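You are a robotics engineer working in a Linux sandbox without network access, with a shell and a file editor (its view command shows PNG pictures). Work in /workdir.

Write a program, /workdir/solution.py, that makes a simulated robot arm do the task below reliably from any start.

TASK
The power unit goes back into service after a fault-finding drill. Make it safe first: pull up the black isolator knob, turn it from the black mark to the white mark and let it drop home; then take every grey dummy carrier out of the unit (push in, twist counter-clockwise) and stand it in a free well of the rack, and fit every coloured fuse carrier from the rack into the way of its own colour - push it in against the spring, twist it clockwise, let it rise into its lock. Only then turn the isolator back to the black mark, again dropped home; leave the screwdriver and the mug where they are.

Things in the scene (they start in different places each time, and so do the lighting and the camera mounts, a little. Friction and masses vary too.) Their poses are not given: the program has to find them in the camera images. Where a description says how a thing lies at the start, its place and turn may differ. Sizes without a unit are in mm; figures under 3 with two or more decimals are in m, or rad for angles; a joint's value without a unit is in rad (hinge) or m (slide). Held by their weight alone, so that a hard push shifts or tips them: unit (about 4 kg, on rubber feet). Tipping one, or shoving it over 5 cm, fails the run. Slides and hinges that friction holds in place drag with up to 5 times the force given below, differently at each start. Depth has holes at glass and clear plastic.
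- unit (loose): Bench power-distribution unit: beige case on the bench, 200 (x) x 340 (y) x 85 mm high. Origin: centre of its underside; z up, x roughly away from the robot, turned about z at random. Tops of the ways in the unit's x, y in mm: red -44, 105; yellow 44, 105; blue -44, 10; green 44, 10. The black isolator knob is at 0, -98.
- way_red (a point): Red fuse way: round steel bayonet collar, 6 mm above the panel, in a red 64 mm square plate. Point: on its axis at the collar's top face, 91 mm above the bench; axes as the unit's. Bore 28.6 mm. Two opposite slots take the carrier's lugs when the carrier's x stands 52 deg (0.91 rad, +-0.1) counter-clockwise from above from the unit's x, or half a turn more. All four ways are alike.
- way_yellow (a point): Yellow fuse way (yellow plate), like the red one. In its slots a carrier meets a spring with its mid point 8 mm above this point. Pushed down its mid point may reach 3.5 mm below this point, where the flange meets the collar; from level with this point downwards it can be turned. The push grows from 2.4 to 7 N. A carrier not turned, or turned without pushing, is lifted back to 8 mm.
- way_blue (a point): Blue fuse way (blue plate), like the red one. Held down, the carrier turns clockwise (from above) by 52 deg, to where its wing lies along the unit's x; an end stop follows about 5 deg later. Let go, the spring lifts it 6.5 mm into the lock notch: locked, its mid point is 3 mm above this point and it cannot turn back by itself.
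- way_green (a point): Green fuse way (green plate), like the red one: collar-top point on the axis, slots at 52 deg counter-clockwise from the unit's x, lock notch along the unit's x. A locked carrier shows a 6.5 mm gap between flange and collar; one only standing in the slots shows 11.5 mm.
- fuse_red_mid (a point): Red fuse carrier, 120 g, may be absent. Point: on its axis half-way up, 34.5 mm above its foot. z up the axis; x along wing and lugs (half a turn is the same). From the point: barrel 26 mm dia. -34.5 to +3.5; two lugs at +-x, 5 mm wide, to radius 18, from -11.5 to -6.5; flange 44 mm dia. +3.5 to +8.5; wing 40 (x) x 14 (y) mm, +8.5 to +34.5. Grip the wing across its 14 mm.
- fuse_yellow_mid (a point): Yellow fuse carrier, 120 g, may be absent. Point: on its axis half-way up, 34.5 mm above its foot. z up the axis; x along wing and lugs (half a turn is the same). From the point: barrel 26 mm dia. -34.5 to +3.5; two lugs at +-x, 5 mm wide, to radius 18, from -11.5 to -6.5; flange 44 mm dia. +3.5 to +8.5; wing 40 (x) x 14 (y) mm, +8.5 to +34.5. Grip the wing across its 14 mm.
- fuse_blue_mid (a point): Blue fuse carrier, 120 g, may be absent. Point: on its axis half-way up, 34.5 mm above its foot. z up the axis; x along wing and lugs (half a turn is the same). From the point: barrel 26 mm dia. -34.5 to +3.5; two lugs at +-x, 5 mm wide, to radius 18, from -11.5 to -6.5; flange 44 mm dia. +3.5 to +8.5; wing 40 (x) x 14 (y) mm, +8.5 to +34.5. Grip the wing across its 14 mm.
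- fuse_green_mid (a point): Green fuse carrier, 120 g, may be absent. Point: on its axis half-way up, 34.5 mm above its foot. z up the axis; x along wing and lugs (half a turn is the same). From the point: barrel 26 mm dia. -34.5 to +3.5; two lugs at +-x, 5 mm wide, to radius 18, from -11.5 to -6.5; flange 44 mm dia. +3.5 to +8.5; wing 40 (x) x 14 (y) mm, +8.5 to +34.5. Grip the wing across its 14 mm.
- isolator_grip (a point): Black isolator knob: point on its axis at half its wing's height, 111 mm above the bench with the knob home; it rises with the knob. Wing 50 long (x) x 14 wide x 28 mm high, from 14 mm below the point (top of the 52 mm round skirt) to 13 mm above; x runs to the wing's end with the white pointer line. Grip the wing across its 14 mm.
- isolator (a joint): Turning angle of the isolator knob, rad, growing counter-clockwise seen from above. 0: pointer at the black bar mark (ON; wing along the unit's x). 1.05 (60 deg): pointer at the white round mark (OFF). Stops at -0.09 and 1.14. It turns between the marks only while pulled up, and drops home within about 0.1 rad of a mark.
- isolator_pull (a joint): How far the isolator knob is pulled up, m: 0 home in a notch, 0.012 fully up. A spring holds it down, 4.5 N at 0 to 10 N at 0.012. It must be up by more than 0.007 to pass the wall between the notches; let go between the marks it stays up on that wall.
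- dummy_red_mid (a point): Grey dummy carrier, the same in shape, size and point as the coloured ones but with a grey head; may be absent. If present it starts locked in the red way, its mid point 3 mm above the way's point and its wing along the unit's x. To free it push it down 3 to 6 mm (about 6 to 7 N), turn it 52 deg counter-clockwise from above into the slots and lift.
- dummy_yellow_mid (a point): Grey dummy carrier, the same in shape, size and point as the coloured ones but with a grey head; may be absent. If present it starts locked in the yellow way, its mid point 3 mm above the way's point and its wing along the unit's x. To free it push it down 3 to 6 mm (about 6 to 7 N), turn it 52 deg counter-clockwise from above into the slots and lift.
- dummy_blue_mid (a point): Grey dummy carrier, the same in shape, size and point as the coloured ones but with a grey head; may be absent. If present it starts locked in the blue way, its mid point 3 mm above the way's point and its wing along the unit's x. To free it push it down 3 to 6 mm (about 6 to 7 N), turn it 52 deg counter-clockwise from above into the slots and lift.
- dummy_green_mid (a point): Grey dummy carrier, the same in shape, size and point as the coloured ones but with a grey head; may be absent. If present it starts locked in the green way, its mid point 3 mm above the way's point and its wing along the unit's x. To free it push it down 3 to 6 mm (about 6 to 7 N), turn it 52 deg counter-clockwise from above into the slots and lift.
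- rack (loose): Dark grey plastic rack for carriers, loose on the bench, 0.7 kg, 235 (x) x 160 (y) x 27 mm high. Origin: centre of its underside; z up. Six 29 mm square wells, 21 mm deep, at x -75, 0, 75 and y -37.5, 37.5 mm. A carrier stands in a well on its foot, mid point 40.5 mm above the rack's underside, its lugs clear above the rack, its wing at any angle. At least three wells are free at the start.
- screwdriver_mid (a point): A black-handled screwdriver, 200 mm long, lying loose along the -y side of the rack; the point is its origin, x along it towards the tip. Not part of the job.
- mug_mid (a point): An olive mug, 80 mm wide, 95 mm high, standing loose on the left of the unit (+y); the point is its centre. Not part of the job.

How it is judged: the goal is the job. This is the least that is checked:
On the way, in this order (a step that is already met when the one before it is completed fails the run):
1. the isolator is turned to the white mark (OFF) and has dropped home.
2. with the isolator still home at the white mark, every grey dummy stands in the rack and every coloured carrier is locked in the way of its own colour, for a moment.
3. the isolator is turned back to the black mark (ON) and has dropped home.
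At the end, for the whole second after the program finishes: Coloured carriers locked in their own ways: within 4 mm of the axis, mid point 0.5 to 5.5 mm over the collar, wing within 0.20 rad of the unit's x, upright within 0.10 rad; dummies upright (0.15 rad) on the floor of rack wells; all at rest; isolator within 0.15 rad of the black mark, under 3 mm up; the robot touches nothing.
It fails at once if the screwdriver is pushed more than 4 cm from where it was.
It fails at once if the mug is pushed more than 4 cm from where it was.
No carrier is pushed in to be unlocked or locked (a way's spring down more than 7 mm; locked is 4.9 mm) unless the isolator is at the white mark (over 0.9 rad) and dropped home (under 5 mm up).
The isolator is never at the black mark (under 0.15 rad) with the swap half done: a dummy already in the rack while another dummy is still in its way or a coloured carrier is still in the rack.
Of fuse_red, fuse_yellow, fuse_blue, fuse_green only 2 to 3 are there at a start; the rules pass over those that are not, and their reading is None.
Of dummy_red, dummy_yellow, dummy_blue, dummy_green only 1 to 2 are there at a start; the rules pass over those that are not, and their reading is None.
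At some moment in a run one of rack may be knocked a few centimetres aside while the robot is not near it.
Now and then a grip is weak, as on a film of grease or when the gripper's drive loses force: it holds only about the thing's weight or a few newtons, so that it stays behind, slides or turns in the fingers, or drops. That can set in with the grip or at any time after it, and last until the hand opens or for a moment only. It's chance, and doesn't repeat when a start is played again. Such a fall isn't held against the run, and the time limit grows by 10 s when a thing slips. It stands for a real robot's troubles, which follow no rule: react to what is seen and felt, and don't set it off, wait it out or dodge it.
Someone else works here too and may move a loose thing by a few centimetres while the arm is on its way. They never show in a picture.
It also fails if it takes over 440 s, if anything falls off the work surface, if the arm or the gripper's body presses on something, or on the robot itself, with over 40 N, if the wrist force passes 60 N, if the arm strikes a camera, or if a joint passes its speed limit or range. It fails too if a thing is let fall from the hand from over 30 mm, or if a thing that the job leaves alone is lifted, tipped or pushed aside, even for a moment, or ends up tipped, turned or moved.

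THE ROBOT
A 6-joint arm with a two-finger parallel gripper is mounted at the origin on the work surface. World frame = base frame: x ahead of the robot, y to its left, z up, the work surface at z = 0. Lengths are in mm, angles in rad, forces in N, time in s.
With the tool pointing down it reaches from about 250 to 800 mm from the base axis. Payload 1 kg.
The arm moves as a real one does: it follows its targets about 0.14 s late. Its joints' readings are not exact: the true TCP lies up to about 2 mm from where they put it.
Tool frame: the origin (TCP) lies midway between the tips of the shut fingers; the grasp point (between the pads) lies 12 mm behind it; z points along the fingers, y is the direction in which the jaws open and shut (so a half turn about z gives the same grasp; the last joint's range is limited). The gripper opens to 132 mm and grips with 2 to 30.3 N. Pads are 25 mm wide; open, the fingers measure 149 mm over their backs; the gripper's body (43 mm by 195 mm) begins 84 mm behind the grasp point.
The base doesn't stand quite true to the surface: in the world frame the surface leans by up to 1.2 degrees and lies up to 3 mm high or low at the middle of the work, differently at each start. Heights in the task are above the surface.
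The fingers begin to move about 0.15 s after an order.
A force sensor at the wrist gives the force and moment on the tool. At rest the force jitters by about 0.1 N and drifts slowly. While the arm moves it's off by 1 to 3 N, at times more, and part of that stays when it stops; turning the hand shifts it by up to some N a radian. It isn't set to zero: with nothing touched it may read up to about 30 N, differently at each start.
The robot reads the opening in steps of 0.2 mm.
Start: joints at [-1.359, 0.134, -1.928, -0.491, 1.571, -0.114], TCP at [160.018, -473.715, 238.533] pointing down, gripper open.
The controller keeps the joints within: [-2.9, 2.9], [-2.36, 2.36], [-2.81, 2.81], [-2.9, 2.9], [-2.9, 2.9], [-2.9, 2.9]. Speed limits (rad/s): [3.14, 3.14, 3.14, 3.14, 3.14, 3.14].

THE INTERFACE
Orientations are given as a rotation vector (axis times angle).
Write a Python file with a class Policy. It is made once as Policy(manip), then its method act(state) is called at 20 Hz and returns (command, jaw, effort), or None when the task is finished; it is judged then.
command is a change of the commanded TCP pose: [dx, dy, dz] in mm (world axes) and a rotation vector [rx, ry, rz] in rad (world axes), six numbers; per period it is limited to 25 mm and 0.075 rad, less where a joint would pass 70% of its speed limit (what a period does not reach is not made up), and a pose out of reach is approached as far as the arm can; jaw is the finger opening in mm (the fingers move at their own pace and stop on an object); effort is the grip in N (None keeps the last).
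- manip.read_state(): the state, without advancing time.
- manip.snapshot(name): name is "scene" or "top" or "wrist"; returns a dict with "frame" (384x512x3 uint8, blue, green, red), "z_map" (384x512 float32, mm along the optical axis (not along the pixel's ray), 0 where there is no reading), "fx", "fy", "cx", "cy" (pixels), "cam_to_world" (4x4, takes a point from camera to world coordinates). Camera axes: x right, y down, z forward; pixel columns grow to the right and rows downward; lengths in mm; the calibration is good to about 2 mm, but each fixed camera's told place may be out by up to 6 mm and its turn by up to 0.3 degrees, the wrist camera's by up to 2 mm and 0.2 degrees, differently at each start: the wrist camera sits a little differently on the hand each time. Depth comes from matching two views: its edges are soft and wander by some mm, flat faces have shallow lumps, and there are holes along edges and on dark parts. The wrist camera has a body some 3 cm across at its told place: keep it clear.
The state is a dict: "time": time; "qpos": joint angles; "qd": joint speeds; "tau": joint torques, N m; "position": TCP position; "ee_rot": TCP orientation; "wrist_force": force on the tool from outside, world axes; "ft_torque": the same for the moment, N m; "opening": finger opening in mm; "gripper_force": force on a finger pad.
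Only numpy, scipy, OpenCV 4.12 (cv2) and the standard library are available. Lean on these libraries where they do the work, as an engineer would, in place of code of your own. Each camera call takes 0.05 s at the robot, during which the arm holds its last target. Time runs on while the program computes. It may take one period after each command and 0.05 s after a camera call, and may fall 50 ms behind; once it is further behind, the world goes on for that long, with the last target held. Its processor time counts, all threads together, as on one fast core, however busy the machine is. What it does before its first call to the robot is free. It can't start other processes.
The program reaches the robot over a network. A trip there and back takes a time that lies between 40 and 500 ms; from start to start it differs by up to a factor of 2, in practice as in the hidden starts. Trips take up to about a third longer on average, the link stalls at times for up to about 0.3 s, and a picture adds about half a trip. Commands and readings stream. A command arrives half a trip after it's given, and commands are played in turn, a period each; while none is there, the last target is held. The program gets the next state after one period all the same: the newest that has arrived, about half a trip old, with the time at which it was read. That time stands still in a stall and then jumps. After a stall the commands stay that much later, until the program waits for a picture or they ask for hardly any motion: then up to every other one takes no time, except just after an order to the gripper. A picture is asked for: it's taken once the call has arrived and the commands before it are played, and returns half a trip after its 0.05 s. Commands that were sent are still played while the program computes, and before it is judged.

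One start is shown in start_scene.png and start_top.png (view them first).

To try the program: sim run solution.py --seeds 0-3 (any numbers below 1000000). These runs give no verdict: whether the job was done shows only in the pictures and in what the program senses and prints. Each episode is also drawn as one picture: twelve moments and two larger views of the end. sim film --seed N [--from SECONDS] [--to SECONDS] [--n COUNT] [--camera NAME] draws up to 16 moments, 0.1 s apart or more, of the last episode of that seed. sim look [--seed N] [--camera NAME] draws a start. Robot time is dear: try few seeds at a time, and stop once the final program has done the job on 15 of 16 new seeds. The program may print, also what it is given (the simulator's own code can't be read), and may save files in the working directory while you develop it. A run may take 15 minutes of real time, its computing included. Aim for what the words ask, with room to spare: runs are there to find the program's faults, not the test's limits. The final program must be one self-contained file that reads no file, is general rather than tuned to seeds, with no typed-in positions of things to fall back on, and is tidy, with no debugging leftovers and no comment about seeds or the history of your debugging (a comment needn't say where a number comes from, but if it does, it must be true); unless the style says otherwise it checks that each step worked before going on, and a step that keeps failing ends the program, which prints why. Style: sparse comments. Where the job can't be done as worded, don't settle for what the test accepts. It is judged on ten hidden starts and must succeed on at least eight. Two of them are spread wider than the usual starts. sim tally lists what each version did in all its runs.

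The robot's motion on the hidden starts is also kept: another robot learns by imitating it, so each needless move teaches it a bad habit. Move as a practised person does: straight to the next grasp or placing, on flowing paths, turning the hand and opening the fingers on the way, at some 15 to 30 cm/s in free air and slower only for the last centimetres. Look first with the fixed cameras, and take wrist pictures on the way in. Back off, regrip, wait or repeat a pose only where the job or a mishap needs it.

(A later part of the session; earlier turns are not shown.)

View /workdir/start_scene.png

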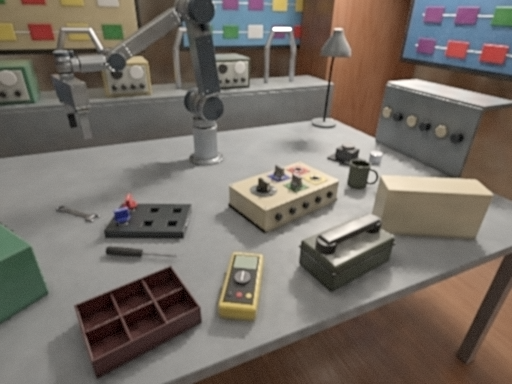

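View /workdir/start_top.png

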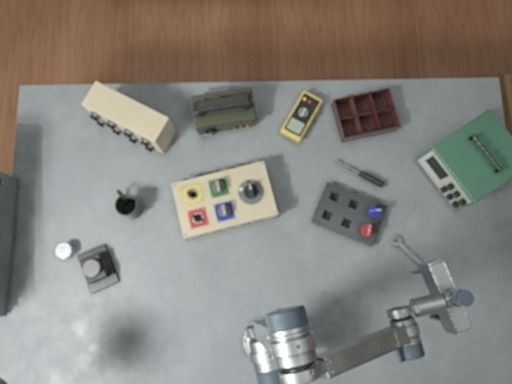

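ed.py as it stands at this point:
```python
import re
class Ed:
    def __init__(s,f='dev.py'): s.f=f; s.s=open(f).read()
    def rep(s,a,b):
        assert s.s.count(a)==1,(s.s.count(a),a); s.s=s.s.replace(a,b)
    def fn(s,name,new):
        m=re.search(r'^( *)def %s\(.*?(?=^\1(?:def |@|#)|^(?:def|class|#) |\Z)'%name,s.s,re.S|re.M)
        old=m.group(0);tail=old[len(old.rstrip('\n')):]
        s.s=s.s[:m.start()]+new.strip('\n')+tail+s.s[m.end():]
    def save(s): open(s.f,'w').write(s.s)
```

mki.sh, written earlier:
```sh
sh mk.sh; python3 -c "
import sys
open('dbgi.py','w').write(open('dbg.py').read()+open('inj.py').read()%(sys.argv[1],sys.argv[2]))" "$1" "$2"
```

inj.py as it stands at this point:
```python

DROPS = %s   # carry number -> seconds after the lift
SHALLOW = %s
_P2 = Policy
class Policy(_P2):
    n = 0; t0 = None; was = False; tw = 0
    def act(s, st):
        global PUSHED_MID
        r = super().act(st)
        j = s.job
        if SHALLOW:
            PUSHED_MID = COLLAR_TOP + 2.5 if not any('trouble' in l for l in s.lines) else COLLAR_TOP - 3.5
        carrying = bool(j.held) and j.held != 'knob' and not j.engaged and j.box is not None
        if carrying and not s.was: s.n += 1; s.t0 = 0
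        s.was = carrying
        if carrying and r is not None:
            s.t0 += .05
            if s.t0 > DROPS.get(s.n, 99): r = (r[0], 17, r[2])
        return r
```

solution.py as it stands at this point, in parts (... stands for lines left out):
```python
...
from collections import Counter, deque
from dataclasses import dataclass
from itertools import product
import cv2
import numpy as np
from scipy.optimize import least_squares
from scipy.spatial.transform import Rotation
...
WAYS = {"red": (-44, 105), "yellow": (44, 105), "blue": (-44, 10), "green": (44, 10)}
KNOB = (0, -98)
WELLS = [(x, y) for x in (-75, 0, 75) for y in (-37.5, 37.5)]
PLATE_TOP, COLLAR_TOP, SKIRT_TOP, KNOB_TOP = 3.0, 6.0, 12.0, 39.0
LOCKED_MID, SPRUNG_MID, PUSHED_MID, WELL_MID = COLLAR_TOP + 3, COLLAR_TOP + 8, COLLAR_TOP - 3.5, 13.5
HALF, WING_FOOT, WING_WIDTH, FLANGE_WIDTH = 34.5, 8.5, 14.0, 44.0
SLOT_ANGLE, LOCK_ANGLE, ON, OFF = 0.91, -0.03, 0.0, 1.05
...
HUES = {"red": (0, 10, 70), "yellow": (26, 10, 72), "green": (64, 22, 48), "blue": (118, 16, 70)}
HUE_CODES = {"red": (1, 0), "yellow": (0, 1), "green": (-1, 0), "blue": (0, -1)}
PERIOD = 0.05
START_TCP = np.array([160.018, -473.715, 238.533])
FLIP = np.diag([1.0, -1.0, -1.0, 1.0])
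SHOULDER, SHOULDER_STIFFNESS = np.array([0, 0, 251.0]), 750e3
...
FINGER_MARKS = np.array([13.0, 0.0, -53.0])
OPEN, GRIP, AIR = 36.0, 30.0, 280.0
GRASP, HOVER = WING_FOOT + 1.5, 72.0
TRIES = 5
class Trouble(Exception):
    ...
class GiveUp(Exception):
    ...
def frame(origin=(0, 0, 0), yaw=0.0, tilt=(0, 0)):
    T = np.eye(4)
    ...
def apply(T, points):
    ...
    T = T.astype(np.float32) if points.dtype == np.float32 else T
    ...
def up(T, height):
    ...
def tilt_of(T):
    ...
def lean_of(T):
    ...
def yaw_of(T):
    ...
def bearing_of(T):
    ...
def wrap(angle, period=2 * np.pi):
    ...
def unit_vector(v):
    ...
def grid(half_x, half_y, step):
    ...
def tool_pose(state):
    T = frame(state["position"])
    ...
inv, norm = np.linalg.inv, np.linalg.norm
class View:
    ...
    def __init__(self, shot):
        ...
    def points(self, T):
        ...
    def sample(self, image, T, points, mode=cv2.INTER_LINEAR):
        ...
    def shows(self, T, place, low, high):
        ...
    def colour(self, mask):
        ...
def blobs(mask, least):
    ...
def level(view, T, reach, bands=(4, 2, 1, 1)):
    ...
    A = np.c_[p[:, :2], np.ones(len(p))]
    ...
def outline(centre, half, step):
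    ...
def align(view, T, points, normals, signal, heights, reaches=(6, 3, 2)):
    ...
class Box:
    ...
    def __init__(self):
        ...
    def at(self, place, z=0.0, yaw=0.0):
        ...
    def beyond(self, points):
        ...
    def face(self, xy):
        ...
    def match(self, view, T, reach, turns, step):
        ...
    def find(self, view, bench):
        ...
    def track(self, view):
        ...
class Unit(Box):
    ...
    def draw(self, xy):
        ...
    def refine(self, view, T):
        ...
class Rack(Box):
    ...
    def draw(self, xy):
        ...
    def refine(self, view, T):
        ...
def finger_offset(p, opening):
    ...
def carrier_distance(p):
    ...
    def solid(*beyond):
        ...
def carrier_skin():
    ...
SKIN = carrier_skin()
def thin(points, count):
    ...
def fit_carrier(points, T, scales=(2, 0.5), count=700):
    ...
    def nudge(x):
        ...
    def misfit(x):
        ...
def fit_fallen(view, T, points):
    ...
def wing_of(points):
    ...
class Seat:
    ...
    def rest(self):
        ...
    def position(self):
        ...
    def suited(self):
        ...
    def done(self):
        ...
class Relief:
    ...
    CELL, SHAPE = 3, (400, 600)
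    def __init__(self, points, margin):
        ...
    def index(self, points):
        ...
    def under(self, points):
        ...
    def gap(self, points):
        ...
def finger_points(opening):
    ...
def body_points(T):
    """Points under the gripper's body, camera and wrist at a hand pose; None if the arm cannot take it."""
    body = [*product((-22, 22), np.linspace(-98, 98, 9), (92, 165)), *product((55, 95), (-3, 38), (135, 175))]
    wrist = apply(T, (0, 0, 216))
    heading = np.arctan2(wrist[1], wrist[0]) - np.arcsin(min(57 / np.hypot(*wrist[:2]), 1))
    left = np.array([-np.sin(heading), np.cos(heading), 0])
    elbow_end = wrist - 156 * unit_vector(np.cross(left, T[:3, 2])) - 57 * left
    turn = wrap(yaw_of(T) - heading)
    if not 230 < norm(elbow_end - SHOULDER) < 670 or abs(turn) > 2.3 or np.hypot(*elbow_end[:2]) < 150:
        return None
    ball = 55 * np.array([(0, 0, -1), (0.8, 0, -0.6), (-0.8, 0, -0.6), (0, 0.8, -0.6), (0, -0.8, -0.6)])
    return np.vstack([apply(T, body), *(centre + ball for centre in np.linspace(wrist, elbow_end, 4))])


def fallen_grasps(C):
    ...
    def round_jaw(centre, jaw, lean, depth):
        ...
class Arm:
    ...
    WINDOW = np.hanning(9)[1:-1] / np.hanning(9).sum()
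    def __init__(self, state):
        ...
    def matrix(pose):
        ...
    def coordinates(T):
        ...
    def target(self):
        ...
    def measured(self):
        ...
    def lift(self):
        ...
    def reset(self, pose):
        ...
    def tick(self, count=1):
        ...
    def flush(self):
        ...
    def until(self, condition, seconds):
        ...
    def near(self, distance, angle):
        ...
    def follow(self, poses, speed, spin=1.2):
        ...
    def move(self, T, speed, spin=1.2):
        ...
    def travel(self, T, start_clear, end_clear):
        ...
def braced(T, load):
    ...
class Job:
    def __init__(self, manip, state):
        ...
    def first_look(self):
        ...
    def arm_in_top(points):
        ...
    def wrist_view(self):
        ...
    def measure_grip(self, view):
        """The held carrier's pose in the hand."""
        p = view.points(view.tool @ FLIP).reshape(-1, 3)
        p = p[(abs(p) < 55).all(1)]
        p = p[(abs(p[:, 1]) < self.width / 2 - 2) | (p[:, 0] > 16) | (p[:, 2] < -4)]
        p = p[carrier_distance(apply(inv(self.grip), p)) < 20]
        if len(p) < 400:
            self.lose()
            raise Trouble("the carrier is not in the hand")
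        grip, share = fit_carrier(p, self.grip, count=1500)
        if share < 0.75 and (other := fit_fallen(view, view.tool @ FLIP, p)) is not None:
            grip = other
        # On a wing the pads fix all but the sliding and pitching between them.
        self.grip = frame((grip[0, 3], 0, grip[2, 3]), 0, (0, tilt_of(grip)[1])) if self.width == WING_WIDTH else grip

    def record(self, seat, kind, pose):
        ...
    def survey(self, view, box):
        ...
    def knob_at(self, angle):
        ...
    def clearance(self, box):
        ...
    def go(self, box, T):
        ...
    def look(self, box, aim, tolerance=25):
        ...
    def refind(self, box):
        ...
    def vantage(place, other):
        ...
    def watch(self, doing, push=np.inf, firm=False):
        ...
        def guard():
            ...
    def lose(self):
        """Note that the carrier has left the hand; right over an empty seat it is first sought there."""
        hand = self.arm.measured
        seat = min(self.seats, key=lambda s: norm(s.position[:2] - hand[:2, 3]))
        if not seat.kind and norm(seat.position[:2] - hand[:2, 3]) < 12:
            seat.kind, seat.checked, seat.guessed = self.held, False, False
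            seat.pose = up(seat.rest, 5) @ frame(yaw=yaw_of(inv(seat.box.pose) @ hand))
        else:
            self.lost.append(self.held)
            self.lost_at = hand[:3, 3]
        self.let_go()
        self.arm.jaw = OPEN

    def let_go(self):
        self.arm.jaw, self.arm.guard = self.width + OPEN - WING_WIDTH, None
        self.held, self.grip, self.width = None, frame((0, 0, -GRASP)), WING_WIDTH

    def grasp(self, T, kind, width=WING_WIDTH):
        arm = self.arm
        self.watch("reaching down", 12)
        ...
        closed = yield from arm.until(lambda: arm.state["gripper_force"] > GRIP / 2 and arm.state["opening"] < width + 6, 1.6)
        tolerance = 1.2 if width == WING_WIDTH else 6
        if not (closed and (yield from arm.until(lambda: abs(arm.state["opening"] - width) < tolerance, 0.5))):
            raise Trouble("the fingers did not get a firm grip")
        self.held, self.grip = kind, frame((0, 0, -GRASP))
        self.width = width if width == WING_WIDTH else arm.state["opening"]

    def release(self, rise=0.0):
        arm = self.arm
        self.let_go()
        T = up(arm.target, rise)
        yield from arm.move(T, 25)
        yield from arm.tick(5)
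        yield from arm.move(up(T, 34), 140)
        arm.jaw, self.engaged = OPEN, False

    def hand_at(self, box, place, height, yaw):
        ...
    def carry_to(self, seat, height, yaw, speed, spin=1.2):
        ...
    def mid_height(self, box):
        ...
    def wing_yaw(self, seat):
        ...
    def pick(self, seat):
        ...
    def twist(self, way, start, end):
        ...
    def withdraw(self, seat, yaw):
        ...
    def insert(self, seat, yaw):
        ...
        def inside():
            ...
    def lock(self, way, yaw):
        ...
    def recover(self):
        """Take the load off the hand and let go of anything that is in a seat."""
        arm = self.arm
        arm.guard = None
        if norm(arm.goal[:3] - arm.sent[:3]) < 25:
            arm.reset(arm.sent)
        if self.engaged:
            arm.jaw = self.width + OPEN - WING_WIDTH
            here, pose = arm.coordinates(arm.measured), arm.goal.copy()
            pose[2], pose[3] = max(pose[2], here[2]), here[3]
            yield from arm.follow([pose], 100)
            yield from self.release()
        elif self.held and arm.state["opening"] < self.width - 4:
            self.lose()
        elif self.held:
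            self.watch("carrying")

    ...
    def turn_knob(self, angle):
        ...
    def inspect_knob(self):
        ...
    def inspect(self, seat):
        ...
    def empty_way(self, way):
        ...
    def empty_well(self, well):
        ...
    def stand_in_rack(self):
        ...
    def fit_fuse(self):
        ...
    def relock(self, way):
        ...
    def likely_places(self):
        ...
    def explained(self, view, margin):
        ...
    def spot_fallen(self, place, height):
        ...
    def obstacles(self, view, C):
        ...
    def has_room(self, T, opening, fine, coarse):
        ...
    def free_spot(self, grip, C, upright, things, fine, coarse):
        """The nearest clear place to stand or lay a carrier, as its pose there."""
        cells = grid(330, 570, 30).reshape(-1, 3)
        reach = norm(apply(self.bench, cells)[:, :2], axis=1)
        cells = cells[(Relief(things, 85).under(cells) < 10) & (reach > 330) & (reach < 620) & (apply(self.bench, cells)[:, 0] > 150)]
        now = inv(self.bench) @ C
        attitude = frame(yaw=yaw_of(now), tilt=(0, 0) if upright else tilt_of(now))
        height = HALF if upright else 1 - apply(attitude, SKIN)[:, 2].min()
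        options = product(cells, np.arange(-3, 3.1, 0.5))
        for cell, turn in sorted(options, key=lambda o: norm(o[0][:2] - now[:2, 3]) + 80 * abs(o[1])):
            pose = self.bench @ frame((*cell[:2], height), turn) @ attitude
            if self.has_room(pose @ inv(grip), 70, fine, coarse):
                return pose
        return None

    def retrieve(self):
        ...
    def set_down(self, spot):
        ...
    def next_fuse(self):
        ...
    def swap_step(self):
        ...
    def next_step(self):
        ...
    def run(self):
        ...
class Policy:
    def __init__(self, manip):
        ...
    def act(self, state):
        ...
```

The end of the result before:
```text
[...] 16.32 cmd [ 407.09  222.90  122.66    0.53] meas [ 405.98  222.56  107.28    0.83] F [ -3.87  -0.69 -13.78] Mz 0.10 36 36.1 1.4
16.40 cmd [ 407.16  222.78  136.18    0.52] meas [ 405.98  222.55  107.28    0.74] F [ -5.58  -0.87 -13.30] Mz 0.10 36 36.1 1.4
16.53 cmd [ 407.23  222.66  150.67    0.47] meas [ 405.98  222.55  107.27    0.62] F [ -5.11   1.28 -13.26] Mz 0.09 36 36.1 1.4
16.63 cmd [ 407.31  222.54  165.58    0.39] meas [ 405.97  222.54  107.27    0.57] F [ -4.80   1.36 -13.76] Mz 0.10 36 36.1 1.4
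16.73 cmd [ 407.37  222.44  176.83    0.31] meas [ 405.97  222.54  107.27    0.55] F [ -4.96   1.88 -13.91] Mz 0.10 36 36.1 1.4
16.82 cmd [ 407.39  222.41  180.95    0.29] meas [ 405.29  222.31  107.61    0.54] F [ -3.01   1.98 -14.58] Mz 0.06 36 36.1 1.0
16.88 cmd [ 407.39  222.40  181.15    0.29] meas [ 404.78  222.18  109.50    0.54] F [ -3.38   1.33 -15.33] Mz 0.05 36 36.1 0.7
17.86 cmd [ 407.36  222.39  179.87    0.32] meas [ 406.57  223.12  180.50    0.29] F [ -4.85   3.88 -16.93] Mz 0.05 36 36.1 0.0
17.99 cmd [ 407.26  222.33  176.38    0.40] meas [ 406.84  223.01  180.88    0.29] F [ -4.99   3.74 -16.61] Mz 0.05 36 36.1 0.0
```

```bash
cd /workdir; sim film --seed 0 --from 33 --to 48 --n 16 --camera scene; python3 - <<'E'
from ed import Ed
e=Ed()
e.rep('''            arm.jaw = self.width + OPEN - WING_WIDTH
            here, pose = arm.coordinates(arm.measured), arm.goal.copy()
            pose[2], pose[3] = max(pose[2], here[2]), here[3]
            yield from arm.follow([pose], 100)
            yield from self.release()
''','''            # Opened this wide, the fingers clear the wing however far it has been left behind.
            yield from self.release(play=42)
''')
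e.rep('''    def let_go(self):
        self.arm.jaw, self.arm.guard = self.width + OPEN - WING_WIDTH, None''','''    def let_go(self, opening):
        self.arm.jaw, self.arm.guard = opening, None''')
e.rep('''        self.let_go()
        self.arm.jaw = OPEN
''','''        self.let_go(OPEN)
''')
e.rep('''    def release(self, rise=0.0):
        arm = self.arm
        self.let_go()
''','''    def release(self, rise=0.0, play=OPEN - WING_WIDTH):
        arm = self.arm
        self.let_go(self.width + play)
''')
e.rep('''        if len(p) < 400:
            self.lose()
            raise Trouble("the carrier is not in the hand")
        grip, share = fit_carrier(p, self.grip, count=1500)
        if share < 0.75 and (other := fit_fallen(view, view.tool @ FLIP, p)) is not None:
            grip = other
''','''        if len(p) < 300 or self.arm.state["opening"] < self.width - 4:
            raise Trouble("the carrier is not in the hand")
        grip, share = fit_carrier(p, self.grip, count=1500)
        if share < 0.75 and (grip := fit_fallen(view, view.tool @ FLIP, p)) is None:
            raise Trouble("the carrier's pose in the hand is unclear")
''')
e.rep("if not 230 < norm(elbow_end - SHOULDER) < 670 or abs(turn) > 2.3 or np.hypot(*elbow_end[:2]) < 150:","if not 160 < norm(elbow_end - SHOULDER) < 670 or abs(turn) > 2.3 or np.hypot(*elbow_end[:2]) < 130:")
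e.rep("(reach > 330)","(reach > 360)")
e.save()
s=open('inj.py').read().replace("if s.t0 > DROPS.get(s.n, 99):","if 0 < s.t0 - DROPS.get(s.n, 99) < .32:").replace("17, r[2]","20, r[2]");open('inj.py','w').write(s)
E
sh mki.sh '{1:0.9,3:1.5}' False; sim run dbgi.py --seeds 4-6
```

```text
picture: /workdir/pics/part_2_0.png
seed 4: ran (125.47 s, 2.98 s of it while the program computed)
  peaks (forces smoothed over 0.04 s; joint_speed as a share of its limit): {'wrist_N': 14.28, 'joint_speed': 0.43}
  printed:
    19.2 s: the grey thing slipped out while carrying
    57.5 s: the yellow thing slipped out while carrying
    Done: the carriers are swapped and the isolator is on.
    /workdir/data/run_11527
    22.77 NOTE retrieve grey [517.98 191.56 107.19] 76.66451869562637 44.0 20 40.10704565915763 [ 302.34 -480.7    45.69] 1.073971447312276
    41.05 NOTE retrieve grey [ 300.07 -481.69   41.36] 1.82309417224534 14.0 20 1.82309417224534 [ 300.07 -481.69   41.36] 1.82309417224534
    60.98 NOTE retrieve yellow [483.73 -29.27  22.93] 75.11936578974684 44.0 20 40.10704565915763 [332.32 359.17  37.78] 1.1151719102513769
    79.02 NOTE retrieve yellow [330.63 357.77  37.87] 1.5282115617391931 14.0 20 1.5282115617391931 [330.63 357.77  37.87] 1.5282115617391931
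seed 5: ran (88.53 s, 2.38 s of it while the program computed)
  peaks (forces smoothed over 0.04 s; joint_speed as a share of its limit): {'wrist_N': 15.54, 'joint_speed': 0.45}; upsets: ['rack knocked at 22.8 s']
  printed:
    18.0 s: the grey thing slipped out while carrying
    36.9 s: the red thing slipped out while carrying
    Done: the carriers are swapped and the isolator is on.
    /workdir/data/run_2249
    20.77 NOTE retrieve grey [564.27 216.97 122.6 ] 0.7991630541818641 14.0 20 0.7991630541818641 [564.27 216.97 122.6 ] 0.7991630541818641
    39.98 NOTE retrieve red [491.3   90.62  35.04] 0.7277135998161995 14.0 20 0.7277135998161995 [491.3   90.62  35.04] 0.7277135998161995
seed 6: ran (39.73 s, 3.58 s of it while the program computed)
  peaks (forces smoothed over 0.04 s; joint_speed as a share of its limit): {'wrist_N': 15.16, 'joint_speed': 0.45}; upsets: ['rack knocked at 8.6 s']
  printed:
    18.2 s: the grey thing slipped out while carrying
    21.9 s: there is no room to grip the fallen carrier
    24.1 s: there is no room to grip the fallen carrier
    26.4 s: there is no room to grip the fallen carrier
    28.6 s: there is no room to grip the fallen carrier
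    30.8 s: there is no room to grip the fallen carrier
    33.0 s: there is no room to grip the fallen carrier
    35.2 s: there is no room to grip the fallen carrier
    37.4 s: there is no room to grip the fallen carrier
    Stopped: the step retrieve keeps failing.
    /workdir/data/run_5126
seed 4 drawn, picture: /workdir/pics/film_15_4.png
seed 5 drawn, picture: /workdir/pics/film_15_5.png
seed 6 drawn, picture: /workdir/pics/film_15_6.png
3 run
```

View /workdir/pics/part_2_0.png

View /workdir/pics/film_15_6.png

View /workdir/pics/film_15_4.png

```bash
cd /workdir; head -30 data/run_5126.txt; sed -n 10,60p data/run_11527.txt
```

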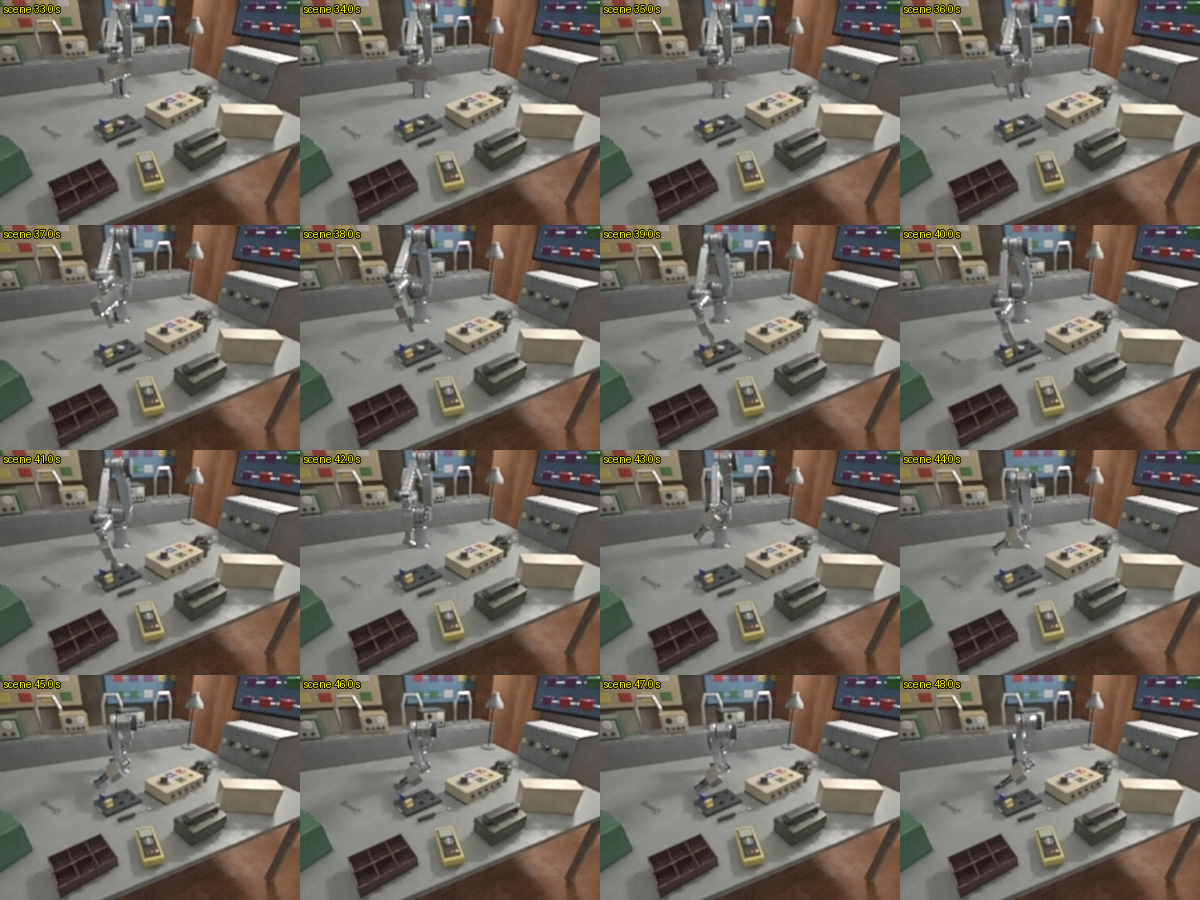

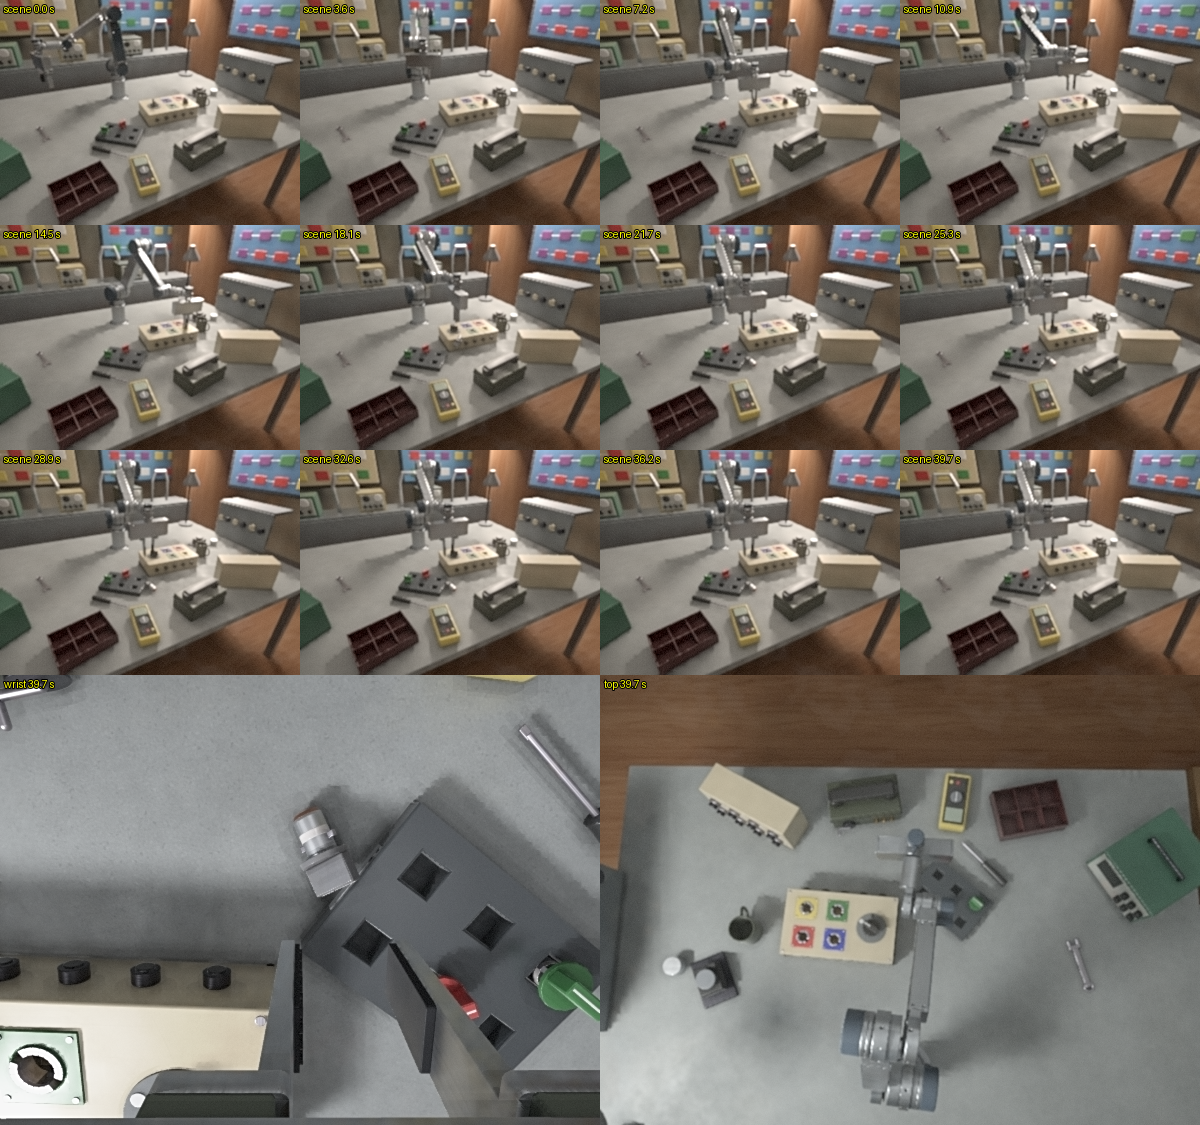

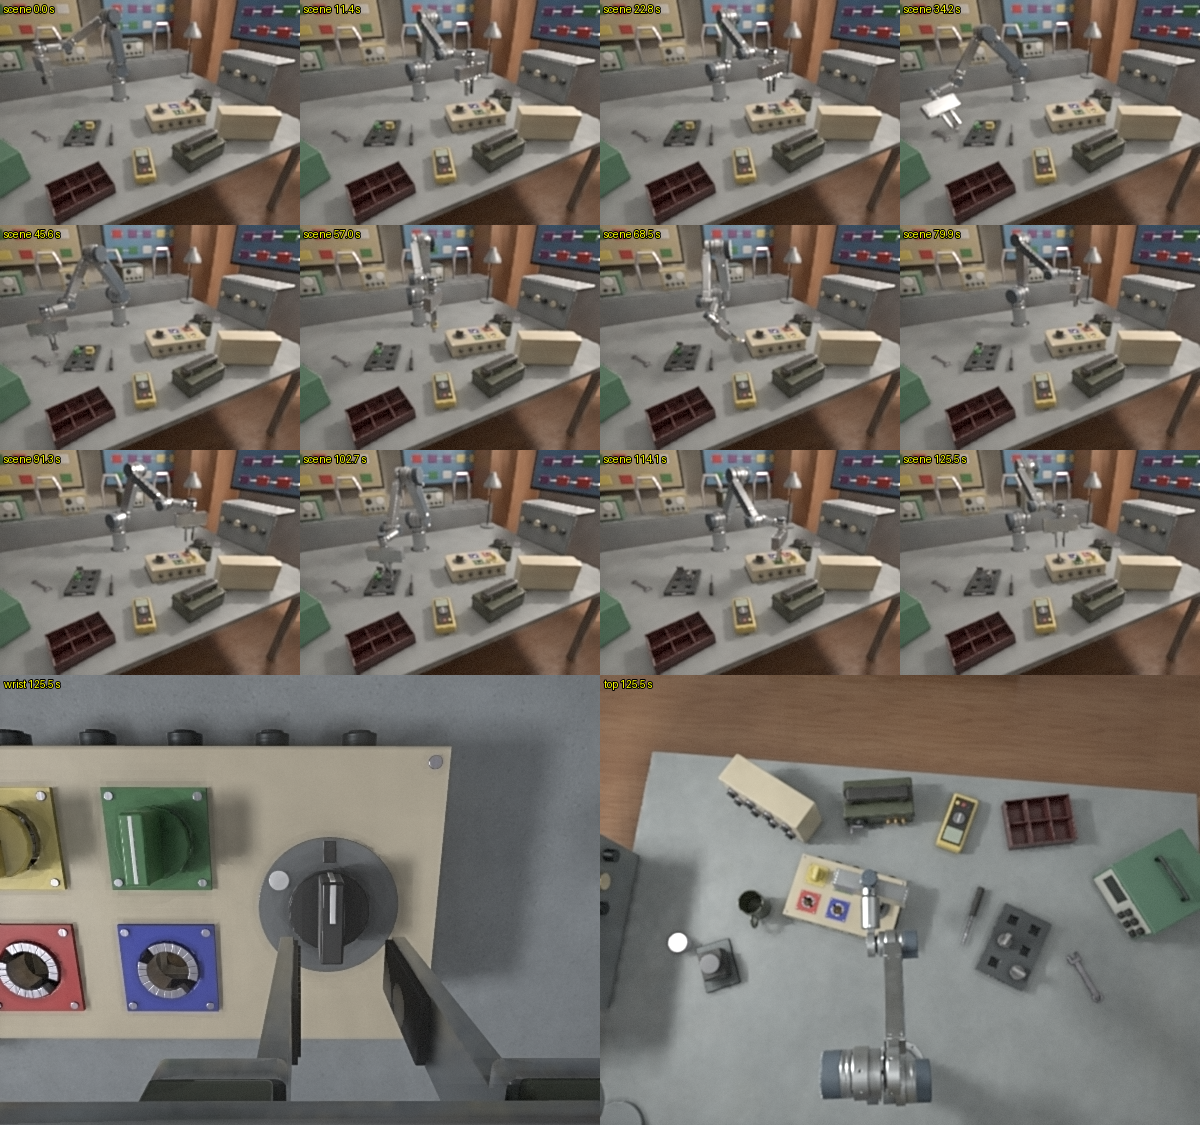

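```text
0.00 first [(None, None), ('grey', 0.0), (None, None), (None, None), ('green', -0.25), (None, None), (None, None), ('red', 0.94), (None, None), (None, None)] [424.25 198.09  93.42] [ 522.14 -156.32   34.37]
0.00 STEP turn_knob [1.05] None []
4.58 offset [ 0.9   0.63 -1.3 ]
4.58 track unit [426.23 202.17  89.  ] -0.0677 [ 0.81 19.59]
4.58 knob [ 1.02  0.46 -0.17] -0.046960197021187255
6.33 grasp 13.908 29.997232854366302 [0.02 0.65 0.39]
7.40 pull 8.280739605239496 12
9.32 STEP empty_way ['yellow'] None []
11.14 offset [ 0.95  0.64 -1.37]
11.14 track unit [426.29 200.88  89.49] -0.0712 [-1.1 18.9]
11.14 seat yellow grey True [-0.35  0.52  0.09] 0.006 [ 0.67 -0.38] 0.91
11.14 knob [ 0.91  1.59 -0.33] 1.041587165920347
13.42 grasp 13.908 29.9861079454422 [0.19 0.18 0.52]
16.18 STEP stand_in_rack [] grey []
18.25 trouble the grey thing slipped out while carrying
18.25 STEP retrieve [] None ['grey']
21.91 offset [ 0.94  0.6  -1.35]
21.91 track rack [ 522.38 -138.39   28.94] 0.8934 [ 0.82 20.41]
21.91 seat (-75, -37.5) green True [-1.98  0.69 -0.01] -0.015 [0.07 0.72] 0.83
21.91 fallen grey [620.9  -18.    20.03] 75.71436212703969 2507.2983977360664
21.91 trouble there is no room to grip the fallen carrier
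21.91 STEP retrieve [] None ['grey']
24.15 offset [ 0.89  0.66 -1.4 ]
24.15 track rack [ 522.71 -138.25   29.  ] 0.8972 [ 1.36 21.39]
24.15 seat (-75, -37.5) green True [-2.25  0.44  0.15] 0.03 [0.37 0.19] 0.85
24.15 fallen grey [620.77 -17.91  20.09] 75.82713011928779 2503.6870488458953
24.15 trouble there is no room to grip the fallen carrier
24.15 STEP retrieve [] None ['grey']
26.41 offset [ 0.92  0.67 -1.21]
26.41 track rack [ 522.64 -138.14   29.06] 0.8933 [ 1.27 21.42]
12.19 track unit [498.7  208.79  87.71] -0.1785 [-8.33 16.72]
12.19 seat red grey True [-0.35  0.44 -0.09] 0.011 [0.47 0.02] 0.9
12.19 seat yellow grey True [-0.18  0.68  0.16] 0.017 [ 0.78 -0.05] 0.91
12.19 knob [ 1.74  2.14 -0.23] 1.055370931566094
14.38 grasp 13.908 29.95882272720337 [0.22 0.12 0.59]
17.26 STEP stand_in_rack [] grey []
19.21 trouble the grey thing slipped out while carrying
19.21 STEP retrieve [] None ['grey']
22.77 offset [1.36 0.   1.54]
22.77 track unit [498.56 209.5   87.38] -0.1782 [-8.08 16.14]
22.77 seat red grey True [-0.36  0.68 -0.12] 0.0 [0.58 0.06] 0.9
22.77 seat green None False [-4.37 -2.02  2.26] -1.705 [ 21.3 -46.5] 0.68
22.77 fallen grey [517.98 191.56 107.19] 75.85294379317506 2829.1317312562333
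22.77 NOTE retrieve grey [517.98 191.56 107.19] 76.66451869562637 44.0 20 40.10704565915763 [ 302.34 -480.7    45.69] 1.073971447312276
27.55 grasp 42.821999999999996 30.01048844307661 [0.11 0.01 0.24]
32.72 grip [-2.93 -0.21  3.27] -0.734 [ 0.3  36.38] 0.9 7126
35.08 STEP retrieve [] None ['grey']
41.05 offset [ 1.3  -0.02  1.72]
41.05 track rack [ 397.46 -332.56   32.  ] -0.3752 [-0.04 17.92]
41.05 seat (0, -37.5) green True [-0.02 -0.38 -0.03] -0.113 [-0.59  0.13] 0.87
41.05 seat (0, 37.5) yellow True [-0.54  1.45  0.09] 1.49 [-0.22  0.15] 0.85
41.05 fallen grey [ 300.07 -481.69   41.36] 0.86191662084769 1911.0981920298534
41.05 NOTE retrieve grey [ 300.07 -481.69   41.36] 1.82309417224534 14.0 20 1.82309417224534 [ 300.07 -481.69   41.36] 1.82309417224534
44.58 grasp 13.908 29.964461624622345 [0.33 0.14 0.39]
44.98 STEP stand_in_rack [] grey []
47.71 grip [ 1.75 -1.12 -9.67] 0.038 [ 0.04 -0.35] 0.88 3263
47.71 track rack [ 399.23 -332.31   31.73] -0.3746 [-1.41 19.63]
47.71 seat (0, -37.5) green True [ 0.42 -0.58  0.08] -0.158 [-0.02  0.31] 0.91
47.71 seat (0, 37.5) yellow True [-0.98  0.83  0.04] 1.479 [-0.52 -0.31] 0.89
51.22 STEP empty_well [(0, 37.5)] None []
52.74 offset [1.35 0.06 1.7 ]
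52.74 track rack [ 399.47 -333.56   32.51] -0.3746 [-4.07 19.95]
52.74 seat (0, -37.5) green True [ 0.33 -1.06  0.06] -0.161 [-0.49  0.18] 0.93
52.74 seat (0, 37.5) yellow True [-0.91  0.95  0.01] 1.472 [0.15 0.63] 0.89
54.60 grasp 13.908 29.956089556217194 [ 0.67 -0.39  0.49]
54.96 STEP fit_fuse [] yellow []
57.54 trouble the yellow thing slipped out while carrying
57.54 STEP retrieve [] None ['yellow']
60.98 fallen yellow [483.73 -29.27  22.93] 75.6347288010742 2058.6726991892065
60.98 NOTE retrieve yellow [483.73 -29.27  22.93] 75.11936578974684 44.0 20 40.10704565915763 [332.32 359.17  37.78] 1.1151719102513769
67.30 grasp 42.821999999999996 30.043837688863277 [-0.09 -0.1   0.47]
72.32 grip [ 4.39 -0.33  1.59] 2.561 [ -0.16 -34.92] 0.95 9403
74.52 STEP retrieve [] None ['yellow']
79.02 track unit [501.1  211.26  89.37] -0.1741 [-12.36  -3.78]
79.02 seat red grey True [ 0.5  -0.03 -0.82] 0.008 [0.14 1.4 ] 0.91
79.02 fallen yellow [330.63 357.77  37.87] 0.547586826390069 1890.4695644765416
79.02 NOTE retrieve yellow [330.63 357.77  37.87] 1.5282115617391931 14.0 20 1.5282115617391931 [330.63 357.77  37.87] 1.5282115617391931
81.91 grasp 13.908 17.412017583847046 [ 0.06 -0.04  0.39]
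82.27 STEP fit_fuse [] yellow []
84.84 grip [ 1.69  0.41 -9.65] -0.062 [-0.47  0.08] 0.88 3251
84.84 track unit [499.95 209.03  88.42] -0.1784 [-9.45 15.86]
```

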